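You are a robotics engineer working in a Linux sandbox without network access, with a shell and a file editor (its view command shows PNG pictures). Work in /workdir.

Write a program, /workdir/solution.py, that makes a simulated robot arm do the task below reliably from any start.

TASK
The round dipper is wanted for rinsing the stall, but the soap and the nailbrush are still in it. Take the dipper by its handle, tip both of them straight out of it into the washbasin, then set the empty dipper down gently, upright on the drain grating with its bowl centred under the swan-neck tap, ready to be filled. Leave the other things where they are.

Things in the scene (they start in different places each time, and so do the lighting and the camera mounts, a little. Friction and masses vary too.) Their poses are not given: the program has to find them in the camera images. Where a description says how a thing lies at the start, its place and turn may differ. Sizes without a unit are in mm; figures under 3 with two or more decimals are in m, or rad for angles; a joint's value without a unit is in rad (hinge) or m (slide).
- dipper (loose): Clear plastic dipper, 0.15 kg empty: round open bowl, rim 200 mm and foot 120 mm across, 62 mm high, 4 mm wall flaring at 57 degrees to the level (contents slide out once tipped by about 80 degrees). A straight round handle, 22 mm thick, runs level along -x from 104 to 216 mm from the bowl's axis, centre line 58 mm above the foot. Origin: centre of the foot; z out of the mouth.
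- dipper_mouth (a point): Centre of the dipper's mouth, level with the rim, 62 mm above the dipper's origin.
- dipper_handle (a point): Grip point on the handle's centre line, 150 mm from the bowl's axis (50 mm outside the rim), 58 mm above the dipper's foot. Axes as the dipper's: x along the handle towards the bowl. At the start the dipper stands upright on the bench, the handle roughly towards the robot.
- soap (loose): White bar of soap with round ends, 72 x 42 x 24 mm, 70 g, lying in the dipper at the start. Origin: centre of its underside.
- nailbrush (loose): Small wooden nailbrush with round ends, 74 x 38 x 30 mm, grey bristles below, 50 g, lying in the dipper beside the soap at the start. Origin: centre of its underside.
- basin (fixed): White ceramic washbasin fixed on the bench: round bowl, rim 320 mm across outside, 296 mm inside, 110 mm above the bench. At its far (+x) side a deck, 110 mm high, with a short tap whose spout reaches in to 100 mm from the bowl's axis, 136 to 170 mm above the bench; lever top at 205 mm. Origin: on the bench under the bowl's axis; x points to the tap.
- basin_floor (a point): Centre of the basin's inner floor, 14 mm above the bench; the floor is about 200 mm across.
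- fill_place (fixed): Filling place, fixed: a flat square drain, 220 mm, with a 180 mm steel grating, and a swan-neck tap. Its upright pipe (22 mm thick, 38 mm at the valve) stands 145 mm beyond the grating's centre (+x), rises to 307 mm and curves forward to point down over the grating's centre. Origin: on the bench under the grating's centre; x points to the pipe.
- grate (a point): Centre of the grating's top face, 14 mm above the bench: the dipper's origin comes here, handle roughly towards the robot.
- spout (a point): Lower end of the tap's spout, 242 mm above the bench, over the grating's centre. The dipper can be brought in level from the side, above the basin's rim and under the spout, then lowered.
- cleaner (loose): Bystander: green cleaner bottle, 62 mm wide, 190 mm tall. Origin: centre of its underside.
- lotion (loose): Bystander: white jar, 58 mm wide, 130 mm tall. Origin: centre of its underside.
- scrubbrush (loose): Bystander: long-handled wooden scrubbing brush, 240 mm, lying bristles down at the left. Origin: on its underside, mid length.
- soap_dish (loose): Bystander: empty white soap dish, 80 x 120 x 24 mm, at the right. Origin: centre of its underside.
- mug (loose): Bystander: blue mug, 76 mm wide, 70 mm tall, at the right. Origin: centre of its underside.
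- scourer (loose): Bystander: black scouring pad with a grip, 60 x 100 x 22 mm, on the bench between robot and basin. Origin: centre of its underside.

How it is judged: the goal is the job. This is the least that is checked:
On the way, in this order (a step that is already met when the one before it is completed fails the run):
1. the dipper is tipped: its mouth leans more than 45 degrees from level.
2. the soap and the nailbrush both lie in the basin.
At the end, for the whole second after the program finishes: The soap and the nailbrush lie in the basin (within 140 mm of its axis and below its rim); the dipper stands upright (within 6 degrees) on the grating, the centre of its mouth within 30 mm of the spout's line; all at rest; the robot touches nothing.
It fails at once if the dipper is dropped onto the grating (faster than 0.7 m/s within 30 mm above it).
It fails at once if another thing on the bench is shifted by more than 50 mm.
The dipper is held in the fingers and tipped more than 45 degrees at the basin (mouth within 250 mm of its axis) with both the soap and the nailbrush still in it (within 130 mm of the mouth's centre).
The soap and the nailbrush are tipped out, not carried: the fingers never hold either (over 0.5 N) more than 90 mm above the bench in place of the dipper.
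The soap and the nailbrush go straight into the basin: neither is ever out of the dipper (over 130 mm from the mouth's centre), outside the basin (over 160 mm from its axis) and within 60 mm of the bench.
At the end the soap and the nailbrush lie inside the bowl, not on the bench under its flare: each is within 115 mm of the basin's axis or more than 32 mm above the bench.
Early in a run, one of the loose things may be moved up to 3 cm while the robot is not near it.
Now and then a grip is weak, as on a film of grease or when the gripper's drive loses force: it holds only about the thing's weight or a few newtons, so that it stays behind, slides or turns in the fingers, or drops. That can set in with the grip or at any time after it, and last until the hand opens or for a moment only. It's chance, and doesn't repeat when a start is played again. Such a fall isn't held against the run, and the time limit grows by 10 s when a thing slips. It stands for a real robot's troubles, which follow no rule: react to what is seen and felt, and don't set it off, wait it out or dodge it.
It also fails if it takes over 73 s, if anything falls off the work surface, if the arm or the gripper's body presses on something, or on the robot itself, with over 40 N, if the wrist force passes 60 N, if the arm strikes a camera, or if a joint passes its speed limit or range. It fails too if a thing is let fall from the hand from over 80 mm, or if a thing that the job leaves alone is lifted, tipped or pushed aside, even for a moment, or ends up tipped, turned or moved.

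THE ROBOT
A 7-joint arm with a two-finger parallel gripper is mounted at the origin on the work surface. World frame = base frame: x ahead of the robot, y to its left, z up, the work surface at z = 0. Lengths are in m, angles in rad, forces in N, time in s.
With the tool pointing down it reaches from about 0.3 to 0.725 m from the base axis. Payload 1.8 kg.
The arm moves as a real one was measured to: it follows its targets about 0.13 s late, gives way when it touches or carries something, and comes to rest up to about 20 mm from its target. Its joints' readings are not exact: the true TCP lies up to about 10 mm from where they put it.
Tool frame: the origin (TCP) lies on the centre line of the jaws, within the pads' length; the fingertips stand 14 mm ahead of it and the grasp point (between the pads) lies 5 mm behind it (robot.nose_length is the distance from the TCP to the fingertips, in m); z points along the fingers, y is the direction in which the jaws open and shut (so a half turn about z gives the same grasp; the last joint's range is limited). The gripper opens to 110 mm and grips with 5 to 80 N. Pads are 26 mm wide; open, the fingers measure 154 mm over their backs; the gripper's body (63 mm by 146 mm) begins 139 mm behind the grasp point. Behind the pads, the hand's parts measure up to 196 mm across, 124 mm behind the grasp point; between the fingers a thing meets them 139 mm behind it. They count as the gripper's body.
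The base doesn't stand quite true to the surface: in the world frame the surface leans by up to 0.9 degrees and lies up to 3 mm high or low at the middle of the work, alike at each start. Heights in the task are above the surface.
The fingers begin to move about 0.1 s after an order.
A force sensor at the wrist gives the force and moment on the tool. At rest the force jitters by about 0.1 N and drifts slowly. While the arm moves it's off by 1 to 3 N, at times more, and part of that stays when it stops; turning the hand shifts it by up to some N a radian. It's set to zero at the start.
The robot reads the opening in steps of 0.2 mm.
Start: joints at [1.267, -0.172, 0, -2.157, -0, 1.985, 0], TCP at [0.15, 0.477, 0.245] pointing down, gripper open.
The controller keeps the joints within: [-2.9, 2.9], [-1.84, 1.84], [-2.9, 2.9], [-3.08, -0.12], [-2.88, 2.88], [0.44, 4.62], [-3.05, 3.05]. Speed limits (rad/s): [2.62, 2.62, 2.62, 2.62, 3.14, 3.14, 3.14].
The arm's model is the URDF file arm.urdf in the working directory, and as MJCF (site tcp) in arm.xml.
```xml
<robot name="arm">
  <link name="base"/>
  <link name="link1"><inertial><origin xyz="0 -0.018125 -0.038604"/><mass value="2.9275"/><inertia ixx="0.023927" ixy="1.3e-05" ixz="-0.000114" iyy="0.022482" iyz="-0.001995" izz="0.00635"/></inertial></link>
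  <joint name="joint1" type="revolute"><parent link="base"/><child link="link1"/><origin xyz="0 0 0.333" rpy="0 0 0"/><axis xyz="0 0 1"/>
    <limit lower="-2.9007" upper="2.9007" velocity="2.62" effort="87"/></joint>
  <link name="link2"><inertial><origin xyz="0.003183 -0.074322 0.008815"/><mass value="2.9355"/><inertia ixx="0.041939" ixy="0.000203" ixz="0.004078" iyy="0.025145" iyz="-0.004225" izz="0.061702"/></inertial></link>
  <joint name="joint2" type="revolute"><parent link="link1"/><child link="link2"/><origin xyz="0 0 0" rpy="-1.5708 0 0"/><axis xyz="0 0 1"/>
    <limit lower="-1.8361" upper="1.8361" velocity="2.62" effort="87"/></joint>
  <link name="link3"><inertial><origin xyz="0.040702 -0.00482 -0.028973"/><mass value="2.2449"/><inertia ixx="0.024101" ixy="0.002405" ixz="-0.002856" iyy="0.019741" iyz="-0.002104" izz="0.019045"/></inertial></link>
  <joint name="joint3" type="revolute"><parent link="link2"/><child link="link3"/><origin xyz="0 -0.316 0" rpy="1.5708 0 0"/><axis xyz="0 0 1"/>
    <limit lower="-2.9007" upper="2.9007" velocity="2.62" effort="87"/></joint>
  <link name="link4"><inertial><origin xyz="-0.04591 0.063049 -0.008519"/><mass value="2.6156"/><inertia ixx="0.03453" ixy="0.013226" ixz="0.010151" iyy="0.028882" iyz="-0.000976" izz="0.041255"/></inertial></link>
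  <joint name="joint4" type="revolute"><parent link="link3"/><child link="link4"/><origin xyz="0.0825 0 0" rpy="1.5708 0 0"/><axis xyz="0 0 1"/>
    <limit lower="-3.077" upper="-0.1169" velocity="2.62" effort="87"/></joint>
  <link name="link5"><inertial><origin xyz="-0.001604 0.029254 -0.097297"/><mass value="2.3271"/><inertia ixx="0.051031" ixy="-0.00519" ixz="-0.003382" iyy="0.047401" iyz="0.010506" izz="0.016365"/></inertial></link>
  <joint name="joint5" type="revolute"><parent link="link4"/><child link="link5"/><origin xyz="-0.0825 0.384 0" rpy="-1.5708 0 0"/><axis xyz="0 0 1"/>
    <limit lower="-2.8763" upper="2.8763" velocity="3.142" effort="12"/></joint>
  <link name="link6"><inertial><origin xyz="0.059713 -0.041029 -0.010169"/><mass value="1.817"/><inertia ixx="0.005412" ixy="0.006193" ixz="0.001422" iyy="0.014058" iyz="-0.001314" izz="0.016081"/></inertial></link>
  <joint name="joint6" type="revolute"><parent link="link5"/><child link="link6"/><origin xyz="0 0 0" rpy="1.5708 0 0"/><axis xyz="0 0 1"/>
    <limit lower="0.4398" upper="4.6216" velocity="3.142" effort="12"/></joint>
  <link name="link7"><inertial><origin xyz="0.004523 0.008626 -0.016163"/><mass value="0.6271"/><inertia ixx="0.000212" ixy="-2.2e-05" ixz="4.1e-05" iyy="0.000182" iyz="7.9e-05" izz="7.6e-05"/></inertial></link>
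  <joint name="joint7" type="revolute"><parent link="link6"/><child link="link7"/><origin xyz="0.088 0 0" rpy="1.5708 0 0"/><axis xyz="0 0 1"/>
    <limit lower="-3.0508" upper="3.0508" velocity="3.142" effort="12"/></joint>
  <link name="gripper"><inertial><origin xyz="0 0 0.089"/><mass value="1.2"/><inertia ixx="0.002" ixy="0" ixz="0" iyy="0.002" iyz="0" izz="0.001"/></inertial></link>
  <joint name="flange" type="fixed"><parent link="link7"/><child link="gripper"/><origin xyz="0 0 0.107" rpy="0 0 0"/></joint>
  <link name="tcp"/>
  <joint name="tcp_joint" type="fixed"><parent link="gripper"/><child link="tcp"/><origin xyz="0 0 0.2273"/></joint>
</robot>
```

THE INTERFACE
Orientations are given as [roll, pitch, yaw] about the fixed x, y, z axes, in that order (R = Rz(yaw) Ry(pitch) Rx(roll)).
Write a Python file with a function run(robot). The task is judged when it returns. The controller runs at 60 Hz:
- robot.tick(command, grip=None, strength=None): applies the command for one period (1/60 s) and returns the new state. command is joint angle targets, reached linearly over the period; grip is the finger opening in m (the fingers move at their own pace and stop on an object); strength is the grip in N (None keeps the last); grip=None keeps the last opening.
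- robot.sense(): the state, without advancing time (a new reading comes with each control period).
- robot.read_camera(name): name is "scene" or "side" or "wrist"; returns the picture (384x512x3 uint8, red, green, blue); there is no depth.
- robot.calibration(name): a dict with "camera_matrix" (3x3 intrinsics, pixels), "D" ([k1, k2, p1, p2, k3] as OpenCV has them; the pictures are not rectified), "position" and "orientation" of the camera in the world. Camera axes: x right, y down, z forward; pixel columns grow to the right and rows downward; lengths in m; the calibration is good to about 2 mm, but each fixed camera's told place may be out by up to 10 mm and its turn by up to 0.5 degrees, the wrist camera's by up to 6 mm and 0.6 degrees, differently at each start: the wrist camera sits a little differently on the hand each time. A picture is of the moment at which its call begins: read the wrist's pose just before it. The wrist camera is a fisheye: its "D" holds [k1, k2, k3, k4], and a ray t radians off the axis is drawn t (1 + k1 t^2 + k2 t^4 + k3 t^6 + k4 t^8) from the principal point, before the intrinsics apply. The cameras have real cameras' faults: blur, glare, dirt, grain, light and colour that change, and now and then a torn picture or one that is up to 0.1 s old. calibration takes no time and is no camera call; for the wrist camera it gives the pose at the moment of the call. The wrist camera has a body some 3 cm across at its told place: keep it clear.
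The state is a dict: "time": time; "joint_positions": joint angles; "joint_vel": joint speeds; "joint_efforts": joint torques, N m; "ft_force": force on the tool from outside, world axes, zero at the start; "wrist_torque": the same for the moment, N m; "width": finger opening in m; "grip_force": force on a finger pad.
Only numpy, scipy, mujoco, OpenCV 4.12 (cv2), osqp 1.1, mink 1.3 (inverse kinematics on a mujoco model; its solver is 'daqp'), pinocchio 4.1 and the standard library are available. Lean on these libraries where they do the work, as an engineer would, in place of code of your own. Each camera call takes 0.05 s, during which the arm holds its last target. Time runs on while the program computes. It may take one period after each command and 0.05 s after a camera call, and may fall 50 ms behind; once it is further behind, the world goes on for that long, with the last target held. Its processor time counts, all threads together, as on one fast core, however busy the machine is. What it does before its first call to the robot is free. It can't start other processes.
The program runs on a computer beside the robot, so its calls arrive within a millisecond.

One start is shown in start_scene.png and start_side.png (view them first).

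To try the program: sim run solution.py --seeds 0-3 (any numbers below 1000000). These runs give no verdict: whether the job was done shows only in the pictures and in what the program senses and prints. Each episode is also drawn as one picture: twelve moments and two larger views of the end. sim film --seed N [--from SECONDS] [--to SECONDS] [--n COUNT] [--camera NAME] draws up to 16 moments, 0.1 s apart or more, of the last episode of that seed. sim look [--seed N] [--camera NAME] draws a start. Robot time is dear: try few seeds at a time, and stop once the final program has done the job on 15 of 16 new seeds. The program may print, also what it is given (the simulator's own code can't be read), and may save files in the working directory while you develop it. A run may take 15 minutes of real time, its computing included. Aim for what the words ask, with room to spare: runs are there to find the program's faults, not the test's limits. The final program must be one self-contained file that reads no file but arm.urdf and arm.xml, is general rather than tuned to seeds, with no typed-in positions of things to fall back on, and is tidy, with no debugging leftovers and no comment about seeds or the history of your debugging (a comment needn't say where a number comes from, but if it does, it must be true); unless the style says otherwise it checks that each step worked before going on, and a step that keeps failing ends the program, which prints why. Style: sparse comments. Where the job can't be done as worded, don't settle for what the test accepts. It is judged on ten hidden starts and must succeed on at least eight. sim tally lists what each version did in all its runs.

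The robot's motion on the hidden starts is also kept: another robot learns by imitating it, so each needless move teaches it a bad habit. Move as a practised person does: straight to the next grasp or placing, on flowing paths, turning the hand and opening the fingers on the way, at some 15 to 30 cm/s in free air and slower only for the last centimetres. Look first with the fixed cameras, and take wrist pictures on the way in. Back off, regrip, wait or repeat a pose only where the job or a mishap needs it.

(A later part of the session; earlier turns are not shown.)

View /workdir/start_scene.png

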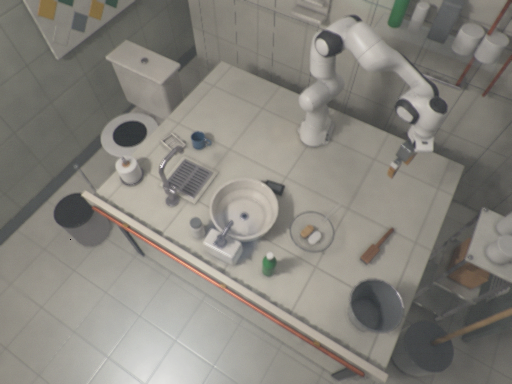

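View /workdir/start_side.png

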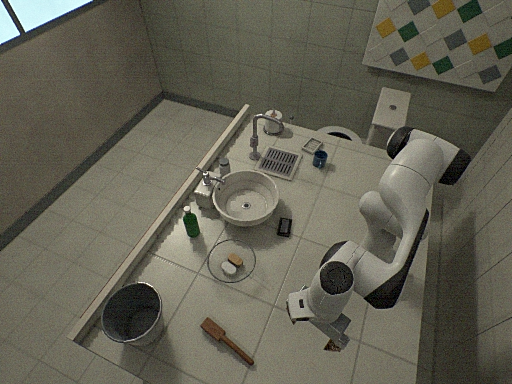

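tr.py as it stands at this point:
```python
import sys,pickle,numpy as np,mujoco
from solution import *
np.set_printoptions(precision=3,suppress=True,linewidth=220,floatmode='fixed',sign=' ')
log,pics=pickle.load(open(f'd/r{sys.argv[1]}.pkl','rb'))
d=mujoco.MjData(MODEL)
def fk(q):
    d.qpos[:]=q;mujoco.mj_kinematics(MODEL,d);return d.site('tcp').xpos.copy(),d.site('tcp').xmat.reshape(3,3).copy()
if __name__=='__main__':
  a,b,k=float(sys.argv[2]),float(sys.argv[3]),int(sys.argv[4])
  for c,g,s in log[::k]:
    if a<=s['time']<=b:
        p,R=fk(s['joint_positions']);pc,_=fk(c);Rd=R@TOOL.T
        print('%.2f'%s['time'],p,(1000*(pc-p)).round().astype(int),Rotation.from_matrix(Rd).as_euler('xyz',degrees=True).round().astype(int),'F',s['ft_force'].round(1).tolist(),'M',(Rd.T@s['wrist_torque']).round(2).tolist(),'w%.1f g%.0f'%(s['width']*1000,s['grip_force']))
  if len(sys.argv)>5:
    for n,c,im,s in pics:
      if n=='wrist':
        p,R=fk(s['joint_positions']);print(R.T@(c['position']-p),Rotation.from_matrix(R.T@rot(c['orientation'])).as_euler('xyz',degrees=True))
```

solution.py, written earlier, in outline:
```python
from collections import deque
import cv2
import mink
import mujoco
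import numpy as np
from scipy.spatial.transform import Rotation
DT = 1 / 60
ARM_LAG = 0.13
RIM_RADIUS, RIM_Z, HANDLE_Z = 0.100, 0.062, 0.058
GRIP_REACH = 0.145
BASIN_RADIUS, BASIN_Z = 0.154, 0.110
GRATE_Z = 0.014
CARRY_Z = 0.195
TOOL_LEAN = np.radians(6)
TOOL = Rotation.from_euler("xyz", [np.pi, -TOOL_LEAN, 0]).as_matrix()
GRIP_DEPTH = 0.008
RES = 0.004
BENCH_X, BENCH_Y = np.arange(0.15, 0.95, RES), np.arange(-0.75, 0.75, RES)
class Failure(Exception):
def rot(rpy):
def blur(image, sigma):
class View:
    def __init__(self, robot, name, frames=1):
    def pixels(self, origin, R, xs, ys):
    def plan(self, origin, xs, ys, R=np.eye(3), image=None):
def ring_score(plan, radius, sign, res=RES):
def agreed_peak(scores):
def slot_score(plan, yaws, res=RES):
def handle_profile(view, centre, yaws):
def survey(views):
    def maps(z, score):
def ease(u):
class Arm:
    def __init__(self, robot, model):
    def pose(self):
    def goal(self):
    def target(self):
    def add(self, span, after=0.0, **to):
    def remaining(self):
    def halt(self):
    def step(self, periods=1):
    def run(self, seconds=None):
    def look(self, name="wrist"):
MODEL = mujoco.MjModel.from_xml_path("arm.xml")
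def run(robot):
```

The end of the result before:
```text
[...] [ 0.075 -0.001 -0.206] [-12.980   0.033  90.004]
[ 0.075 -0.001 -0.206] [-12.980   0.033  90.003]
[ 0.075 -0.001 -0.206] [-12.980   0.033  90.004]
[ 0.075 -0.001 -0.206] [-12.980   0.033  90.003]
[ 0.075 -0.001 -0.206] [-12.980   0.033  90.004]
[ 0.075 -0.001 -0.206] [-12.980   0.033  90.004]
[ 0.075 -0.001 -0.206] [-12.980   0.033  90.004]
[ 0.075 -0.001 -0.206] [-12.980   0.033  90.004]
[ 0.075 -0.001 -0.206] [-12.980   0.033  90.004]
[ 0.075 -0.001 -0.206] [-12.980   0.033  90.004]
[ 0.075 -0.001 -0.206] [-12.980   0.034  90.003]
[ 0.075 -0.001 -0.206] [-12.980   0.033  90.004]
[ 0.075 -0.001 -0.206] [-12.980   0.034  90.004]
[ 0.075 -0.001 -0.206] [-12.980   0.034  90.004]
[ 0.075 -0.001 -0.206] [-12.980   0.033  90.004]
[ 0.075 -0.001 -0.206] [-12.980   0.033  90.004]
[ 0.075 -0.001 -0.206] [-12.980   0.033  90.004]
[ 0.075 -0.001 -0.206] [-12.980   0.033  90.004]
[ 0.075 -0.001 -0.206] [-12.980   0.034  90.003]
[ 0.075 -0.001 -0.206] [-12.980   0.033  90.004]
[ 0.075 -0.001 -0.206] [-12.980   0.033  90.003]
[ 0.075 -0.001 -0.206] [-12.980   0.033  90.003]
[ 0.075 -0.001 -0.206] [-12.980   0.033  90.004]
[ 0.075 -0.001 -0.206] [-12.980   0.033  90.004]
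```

```bash
cd /workdir; cat > off.py <<'E'
from solution import *
import pickle
class One:
    def __init__(s,p): s.p=p
    def calibration(s,n): return s.p[1]
    def read_camera(s,n): return s.p[2]
def load(s):
    log,pics=pickle.load(open(f'd/r{s}.pkl','rb'))
    return log,pics,[View(One(p),p[0]) for p in pics]
E
python - <<'E'
from off import *
log,pics,V=load(0)
a=np.arange(.14,-.14,-.0005)
ims=[V[i].plan([.505,.486,.014],a,a,rot([0,0,.05]),V[i].rgb) for i in (31,33,35)]
ims2=[V[i].plan([.528,-.214,.062],a-.09,a,rot([0,0,-.349]),V[i].rgb) for i in (7,9,12)]
im=np.vstack([np.hstack(ims),np.hstack(ims2)])[:,:,::-1].copy()
cv2.imwrite('v.png',im)
from scipy.optimize import least_squares
for i in range(6,16):
    ang=np.radians(np.arange(110,251,5))-.349;rs=np.arange(.075,.125,.0005);P=[]
    for t in ang:
        pr=blur(V[i].plan([.528,-.214,.062],rs,np.array([0.]),rot([0,0,t])),4)[:,0];d=pr[:-20]+pr[20:]-2*pr[10:-10]
        r=rs[10+d.argmax()];P.append([r*np.cos(t),r*np.sin(t)])
    P=np.array(P);f=least_squares(lambda x:np.hypot(*(P-x[:2]).T)-x[2],[0,0,.1],loss='cauchy',f_scale=.0007)
    print(i,f.x.round(4),np.median(abs(f.fun)).round(4),V[i].position.round(3))
E
```

View /workdir/v.png

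```text
6 [ 0.0143 -0.0089  0.0994] 0.0002 [ 0.424 -0.138  0.458]
7 [ 0.0138 -0.0081  0.0992] 0.0001 [ 0.443 -0.177  0.437]
8 [ 0.0141 -0.0084  0.0996] 0.0001 [ 0.452 -0.186  0.402]
9 [ 0.0136 -0.0091  0.0995] 0.0001 [ 0.447 -0.185  0.354]
10 [ 0.013  -0.0099  0.0992] 0.0001 [ 0.441 -0.182  0.306]
11 [ 0.0125 -0.0102  0.0989] 0.0002 [ 0.441 -0.183  0.272]
12 [ 0.0134 -0.0107  0.0999] 0.0002 [ 0.442 -0.184  0.259]
13 [ 0.0137 -0.0108  0.1001] 0.0002 [ 0.442 -0.184  0.259]
14 [ 0.024  -0.0136  0.1111] 0.0003 [ 0.446 -0.184  0.293]
15 [ 0.0908 -0.0103  0.179 ] 0.0006 [ 0.434 -0.158  0.421]
```

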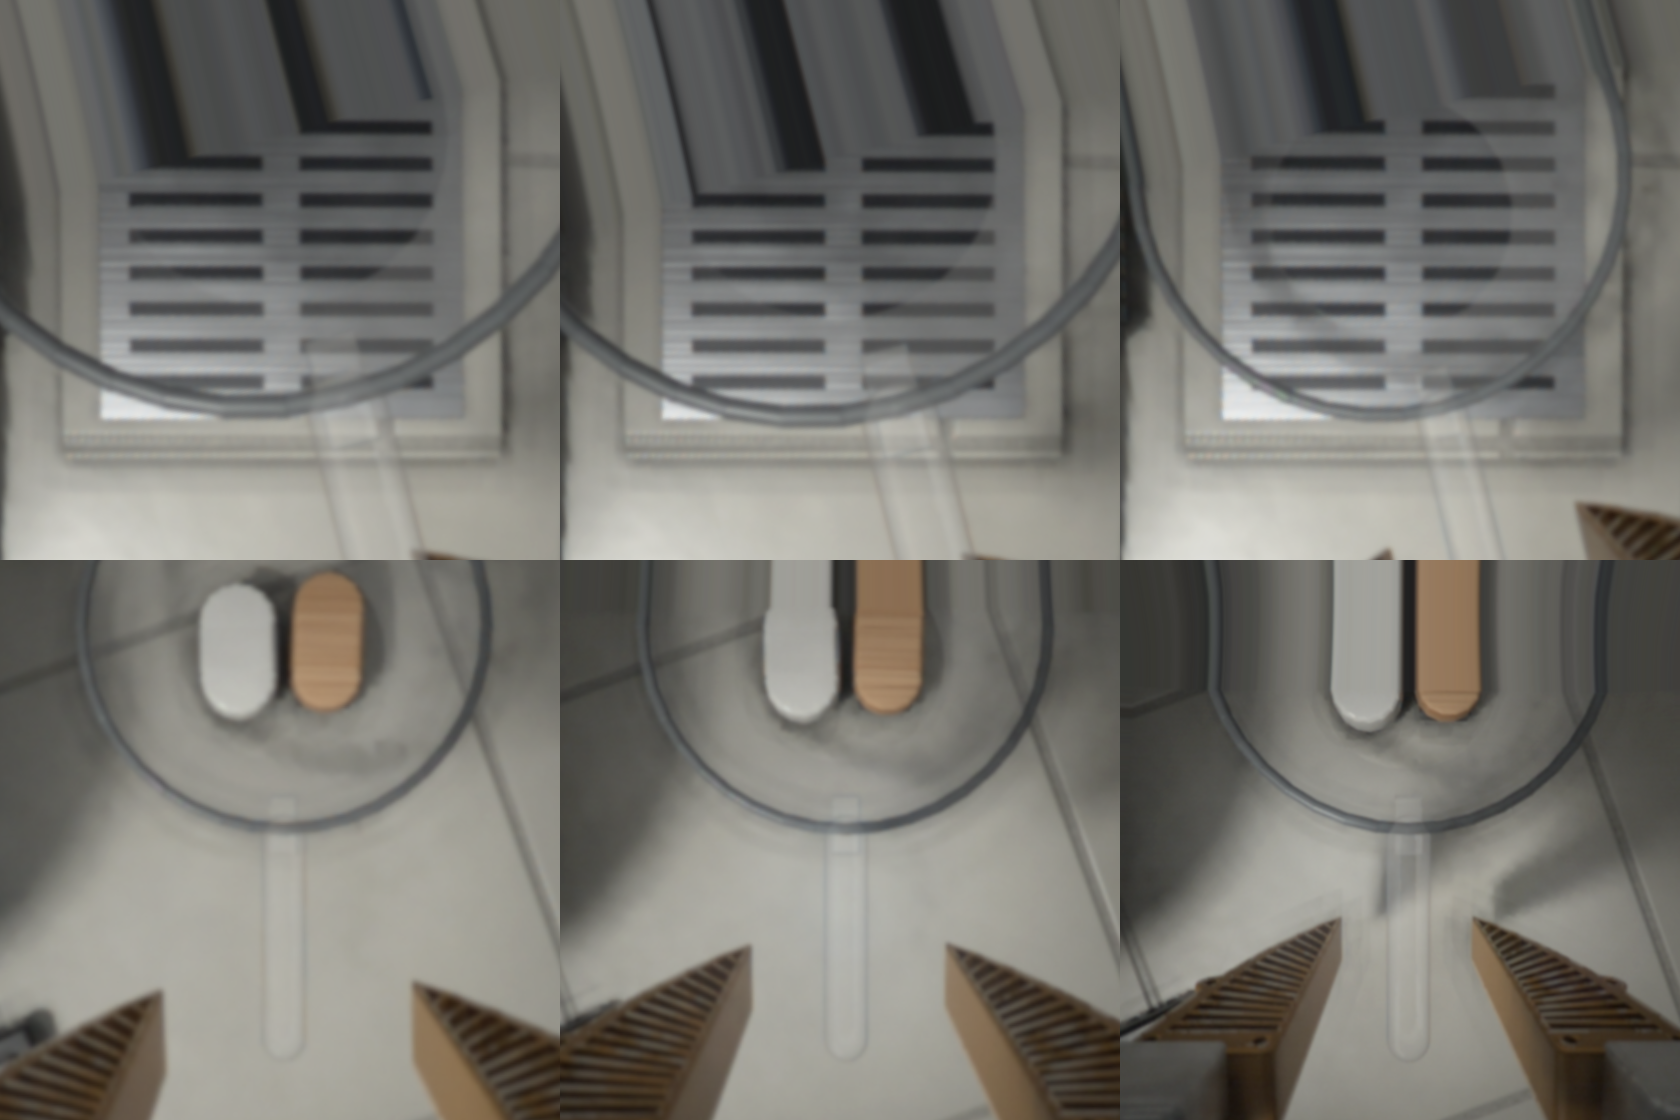

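```bash
cd /workdir; python - <<'E'
import sys;sys.argv=['',0]
from tr import *
T=np.array([s['time'] for _,_,s in log]);P=np.array([fk(s['joint_positions'])[0] for _,_,s in log])
v=np.linalg.norm(np.diff(P,axis=0),axis=1)/np.diff(T)
for t,x,dt,l in zip(T[1:],v,np.diff(T),log[1:]):
    if 13.0<t<14.0 or 4.45<t<4.8 or 17.1<t<17.4: print('%.3f %.3f %.3f'%(t,dt,x),l[2]['ft_force'].round(1),l[2]['wrist_torque'].round(2),l[2]['width'],l[2]['grip_force'])
E
```

```text
4.467 0.067 0.002 [ 2.800 -4.400  0.100] [-0.040  0.050 -0.060] 0.075047 0.0
4.483 0.017 0.001 [ 2.900 -4.300  0.300] [-0.030  0.040 -0.060] 0.075047 0.0
4.500 0.017 0.001 [ 3.000 -4.400  0.300] [-0.030  0.020 -0.060] 0.075047 0.0
4.517 0.017 0.001 [ 2.900 -4.400  0.200] [-0.030  0.050 -0.050] 0.075047 0.0
4.533 0.017 0.001 [ 2.900 -4.300  0.100] [-0.040  0.050 -0.060] 0.075047 0.0
4.550 0.017 0.000 [ 3.000 -4.300  0.400] [-0.040  0.040 -0.060] 0.075047 0.0
4.567 0.017 0.000 [ 3.000 -4.400  0.300] [-0.030  0.040 -0.050] 0.073386 0.0
4.583 0.017 0.000 [ 3.000 -4.400  0.300] [-0.040  0.030 -0.050] 0.070215 0.0
4.600 0.017 0.000 [ 3.000 -4.300  0.300] [-0.030  0.050 -0.040] 0.065836 0.0
4.617 0.017 0.000 [ 2.800 -4.500  0.300] [-0.020  0.030 -0.060] 0.060702000000000006 0.0
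4.633 0.017 0.000 [ 3.000 -4.300  0.400] [-0.030  0.040 -0.060] 0.055115000000000004 0.0
4.650 0.017 0.000 [ 3.000 -4.300  0.300] [-0.030  0.030 -0.040] 0.049075 0.0
4.667 0.017 0.000 [ 2.900 -4.500  0.200] [-0.040  0.040 -0.050] 0.042733 0.0
4.683 0.017 0.000 [ 2.800 -4.500  0.500] [-0.020  0.030 -0.050] 0.036089 0.0
4.700 0.017 0.000 [ 2.800 -4.300  0.300] [-0.030  0.040 -0.060] 0.029445000000000002 0.0
4.717 0.017 0.000 [ 2.900 -4.400  0.300] [-0.020  0.050 -0.060] 0.02265 0.0
4.733 0.017 0.000 [ 2.900 -4.500  0.300] [-0.030  0.040 -0.040] 0.01812 70.87262392044067
4.750 0.017 0.000 [ 2.900 -4.600  0.500] [-0.050  0.070 -0.050] 0.01812 70.000379383564
4.767 0.017 0.000 [ 2.800 -4.400  0.200] [-0.010  0.050 -0.040] 0.01812 69.99981433153152
4.783 0.017 0.000 [ 2.800 -4.400  0.200] [-0.020  0.040 -0.060] 0.01812 69.99984115362167
13.017 0.017 0.122 [ 2.900 -4.400 -1.600] [-0.330  0.480 -0.060] 0.01812 69.94349777698517
13.033 0.017 0.131 [ 2.700 -3.900 -1.000] [-0.320  0.460 -0.090] 0.01812 69.94364351034164
13.050 0.017 0.140 [ 2.600 -4.000 -1.100] [-0.340  0.470 -0.080] 0.01812 69.94346380233765
13.067 0.017 0.149 [ 2.900 -3.300 -1.300] [-0.330  0.500 -0.080] 0.01812 69.94353979825974
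13.083 0.017 0.160 [ 3.400 -3.700 -1.000] [-0.330  0.470 -0.080] 0.01812 69.94348078966141
13.150 0.067 0.186 [ 3.400 -3.000 -1.000] [-0.180  0.420 -0.050] 0.01812 69.94339048862457
13.167 0.017 0.202 [ 2.300 -3.200 -0.500] [-0.240  0.450 -0.050] 0.01812 69.94252234697342
13.183 0.017 0.210 [ 2.600 -3.500 -0.800] [-0.350  0.460 -0.080] 0.01812 69.94296044111252
13.200 0.017 0.218 [ 2.500 -3.900 -0.500] [-0.390  0.470 -0.100] 0.01812 69.9428915977478
13.217 0.017 0.228 [ 2.500 -4.100 -0.500] [-0.380  0.440 -0.080] 0.01812 69.94286298751831
13.233 0.017 0.239 [ 2.800 -3.600 -1.500] [-0.370  0.460 -0.080] 0.01812 69.94301587343216
13.250 0.017 0.248 [ 3.000 -3.500 -1.000] [-0.350  0.450 -0.080] 0.01812 69.94311064481735
13.267 0.017 0.258 [ 2.000 -2.900 -1.200] [-0.350  0.420 -0.080] 0.01812 69.94291305541992
13.283 0.017 0.269 [ 2.600 -3.600 -1.800] [-0.340  0.430 -0.090] 0.01812 69.94297206401825
13.300 0.017 0.276 [ 3.800 -3.700 -1.500] [-0.330  0.420 -0.090] 0.01812 69.94298368692398
13.317 0.017 0.285 [ 3.200 -4.100 -1.000] [-0.310  0.430 -0.060] 0.01812 69.94285315275192
13.333 0.017 0.295 [ 3.200 -3.500 -0.900] [-0.300  0.430 -0.080] 0.01812 69.94303107261658
13.350 0.017 0.300 [ 3.900 -3.500 -0.600] [-0.290  0.420 -0.080] 0.01812 69.94294434785843
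13.367 0.017 0.306 [ 3.100 -2.900 -1.600] [-0.280  0.420 -0.070] 0.01812 69.94291663169861
13.383 0.017 0.313 [ 3.200 -3.300 -1.300] [-0.280  0.410 -0.060] 0.01812 69.9429452419281
13.400 0.017 0.317 [ 3.400 -3.100 -1.100] [-0.240  0.430 -0.070] 0.01812 69.94292199611664
13.417 0.017 0.321 [ 3.500 -2.300 -0.500] [-0.250  0.420 -0.060] 0.01812 69.94292736053467
13.433 0.017 0.326 [ 2.300 -2.500  0.100] [-0.240  0.410 -0.050] 0.01812 69.94288176298141
13.450 0.017 0.327 [ 2.700 -1.800  0.600] [-0.230  0.410 -0.060] 0.01812 69.94306325912476
13.517 0.067 0.333 [ 2.100  0.100 -0.600] [ 0.020  0.380 -0.010] 0.01812 69.94109004735947
13.533 0.017 0.326 [ 2.300 -0.300 -1.800] [-0.010  0.390 -0.000] 0.01812 69.94030773639679
13.550 0.017 0.321 [ 2.500 -2.000 -0.900] [-0.220  0.380 -0.060] 0.01812 69.9416372179985
13.567 0.017 0.319 [ 2.400 -1.900 -1.400] [-0.190  0.420 -0.040] 0.01812 69.94131177663803
13.583 0.017 0.321 [ 2.800 -2.400 -1.300] [-0.170  0.390 -0.050] 0.01812 69.94145482778549
13.600 0.017 0.318 [ 2.700 -2.000 -2.200] [-0.150  0.400 -0.030] 0.01812 69.94149595499039
13.617 0.017 0.318 [ 2.300 -1.700 -2.400] [-0.160  0.410 -0.030] 0.01812 69.94148343801498
13.633 0.017 0.319 [ 2.100 -2.000 -1.900] [-0.150  0.400 -0.040] 0.01812 69.94134932756424
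13.650 0.017 0.315 [ 2.200 -2.200 -1.600] [-0.130  0.390 -0.030] 0.01812 69.94144052267075
13.667 0.017 0.314 [ 3.000 -2.300 -1.200] [-0.140  0.390 -0.030] 0.01812 69.94137972593307
13.683 0.017 0.316 [ 3.600 -1.900 -1.200] [-0.150  0.400 -0.040] 0.01812 69.94143068790436
13.700 0.017 0.312 [ 2.800 -2.200 -1.500] [-0.130  0.390 -0.040] 0.01812 69.94145929813385
13.717 0.017 0.310 [ 2.200 -1.100 -1.700] [-0.110  0.390 -0.030] 0.01812 69.94138866662979
13.733 0.017 0.310 [ 2.100 -1.600 -1.100] [-0.100  0.390 -0.030] 0.01812 69.94134396314621
13.750 0.017 0.305 [ 2.500 -1.400 -1.000] [-0.090  0.400 -0.030] 0.01812 69.94141459465027
13.767 0.017 0.301 [ 2.300 -2.000  0.000] [-0.080  0.390 -0.020] 0.01812 69.94144409894943
13.783 0.017 0.299 [ 2.600 -2.100 -0.600] [-0.060  0.390 -0.010] 0.01812 69.9414137005806
13.800 0.017 0.293 [ 2.100 -3.000 -0.500] [-0.070  0.390 -0.020] 0.01812 69.94156748056412
13.817 0.017 0.288 [ 2.100 -2.500 -1.700] [-0.070  0.390 -0.020] 0.01812 69.94142532348633
13.883 0.067 0.276 [ 1.700 -1.600 -1.600] [ 0.050  0.410  0.010] 0.01812 69.9414199590683
13.900 0.017 0.253 [ 2.100 -1.500 -1.100] [ 0.110  0.340  0.010] 0.01812 69.94110435247421
13.917 0.017 0.245 [ 1.900 -2.800 -1.700] [-0.200  0.440 -0.030] 0.01812 69.94128853082657
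13.933 0.017 0.238 [ 2.200 -1.700 -1.300] [ 0.010  0.320  0.000] 0.01812 69.94132876396179
13.950 0.017 0.231 [ 1.600 -1.800 -1.000] [-0.090  0.430 -0.020] 0.01812 69.94130283594131
13.967 0.017 0.224 [ 2.100 -1.400 -0.400] [-0.020  0.390 -0.000] 0.01812 69.94133770465851
13.983 0.017 0.218 [ 2.300 -1.400 -0.100] [-0.010  0.380 -0.020] 0.01812 69.9413314461708
17.150 0.067 0.004 [ 2.000 -2.800  3.700] [-0.000 -0.060 -0.080] 0.01812 69.95875149965286
17.167 0.017 0.002 [ 2.000 -2.800  3.500] [ 0.000 -0.040 -0.080] 0.01812 69.95876133441925
17.183 0.017 0.000 [ 2.000 -2.800  3.500] [-0.000 -0.040 -0.090] 0.01812 69.95881766080856
17.200 0.017 0.001 [ 2.100 -3.000  3.700] [-0.040 -0.020 -0.100] 0.01812 69.9588194489479
17.217 0.017 0.000 [ 2.200 -2.800  3.500] [ 0.010 -0.060 -0.080] 0.01812 69.95878100395203
17.233 0.017 0.000 [ 2.000 -2.900  3.600] [ 0.000 -0.040 -0.090] 0.01812 69.95885074138641
17.250 0.017 0.000 [ 3.100 -1.700  1.500] [-0.020 -0.080 -0.080] 0.019932000000000002 9.208015613257885
17.267 0.017 0.004 [ 2.600 -2.300  1.000] [-0.190  0.160 -0.040] 0.023103000000000002 4.54746615830004e-05
17.283 0.017 0.011 [ 2.900 -1.800  1.000] [-0.050  0.080 -0.040] 0.027331 0.0
17.300 0.017 0.012 [ 2.400 -2.200  0.800] [-0.130  0.140 -0.040] 0.032465 0.0
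17.317 0.017 0.016 [ 2.700 -2.000  0.800] [-0.070  0.110 -0.040] 0.038052 0.0
17.333 0.017 0.016 [ 2.700 -2.100  0.500] [-0.140  0.130 -0.040] 0.044092000000000006 0.0
17.350 0.017 0.017 [ 2.700 -2.100  0.400] [-0.110  0.130 -0.040] 0.048773000000000004 0.0
17.367 0.017 0.018 [ 2.700 -2.200  0.500] [-0.120  0.130 -0.040] 0.052095 0.0
17.383 0.017 0.018 [ 2.800 -2.400  0.400] [-0.120  0.100 -0.040] 0.054511000000000004 0.0
```

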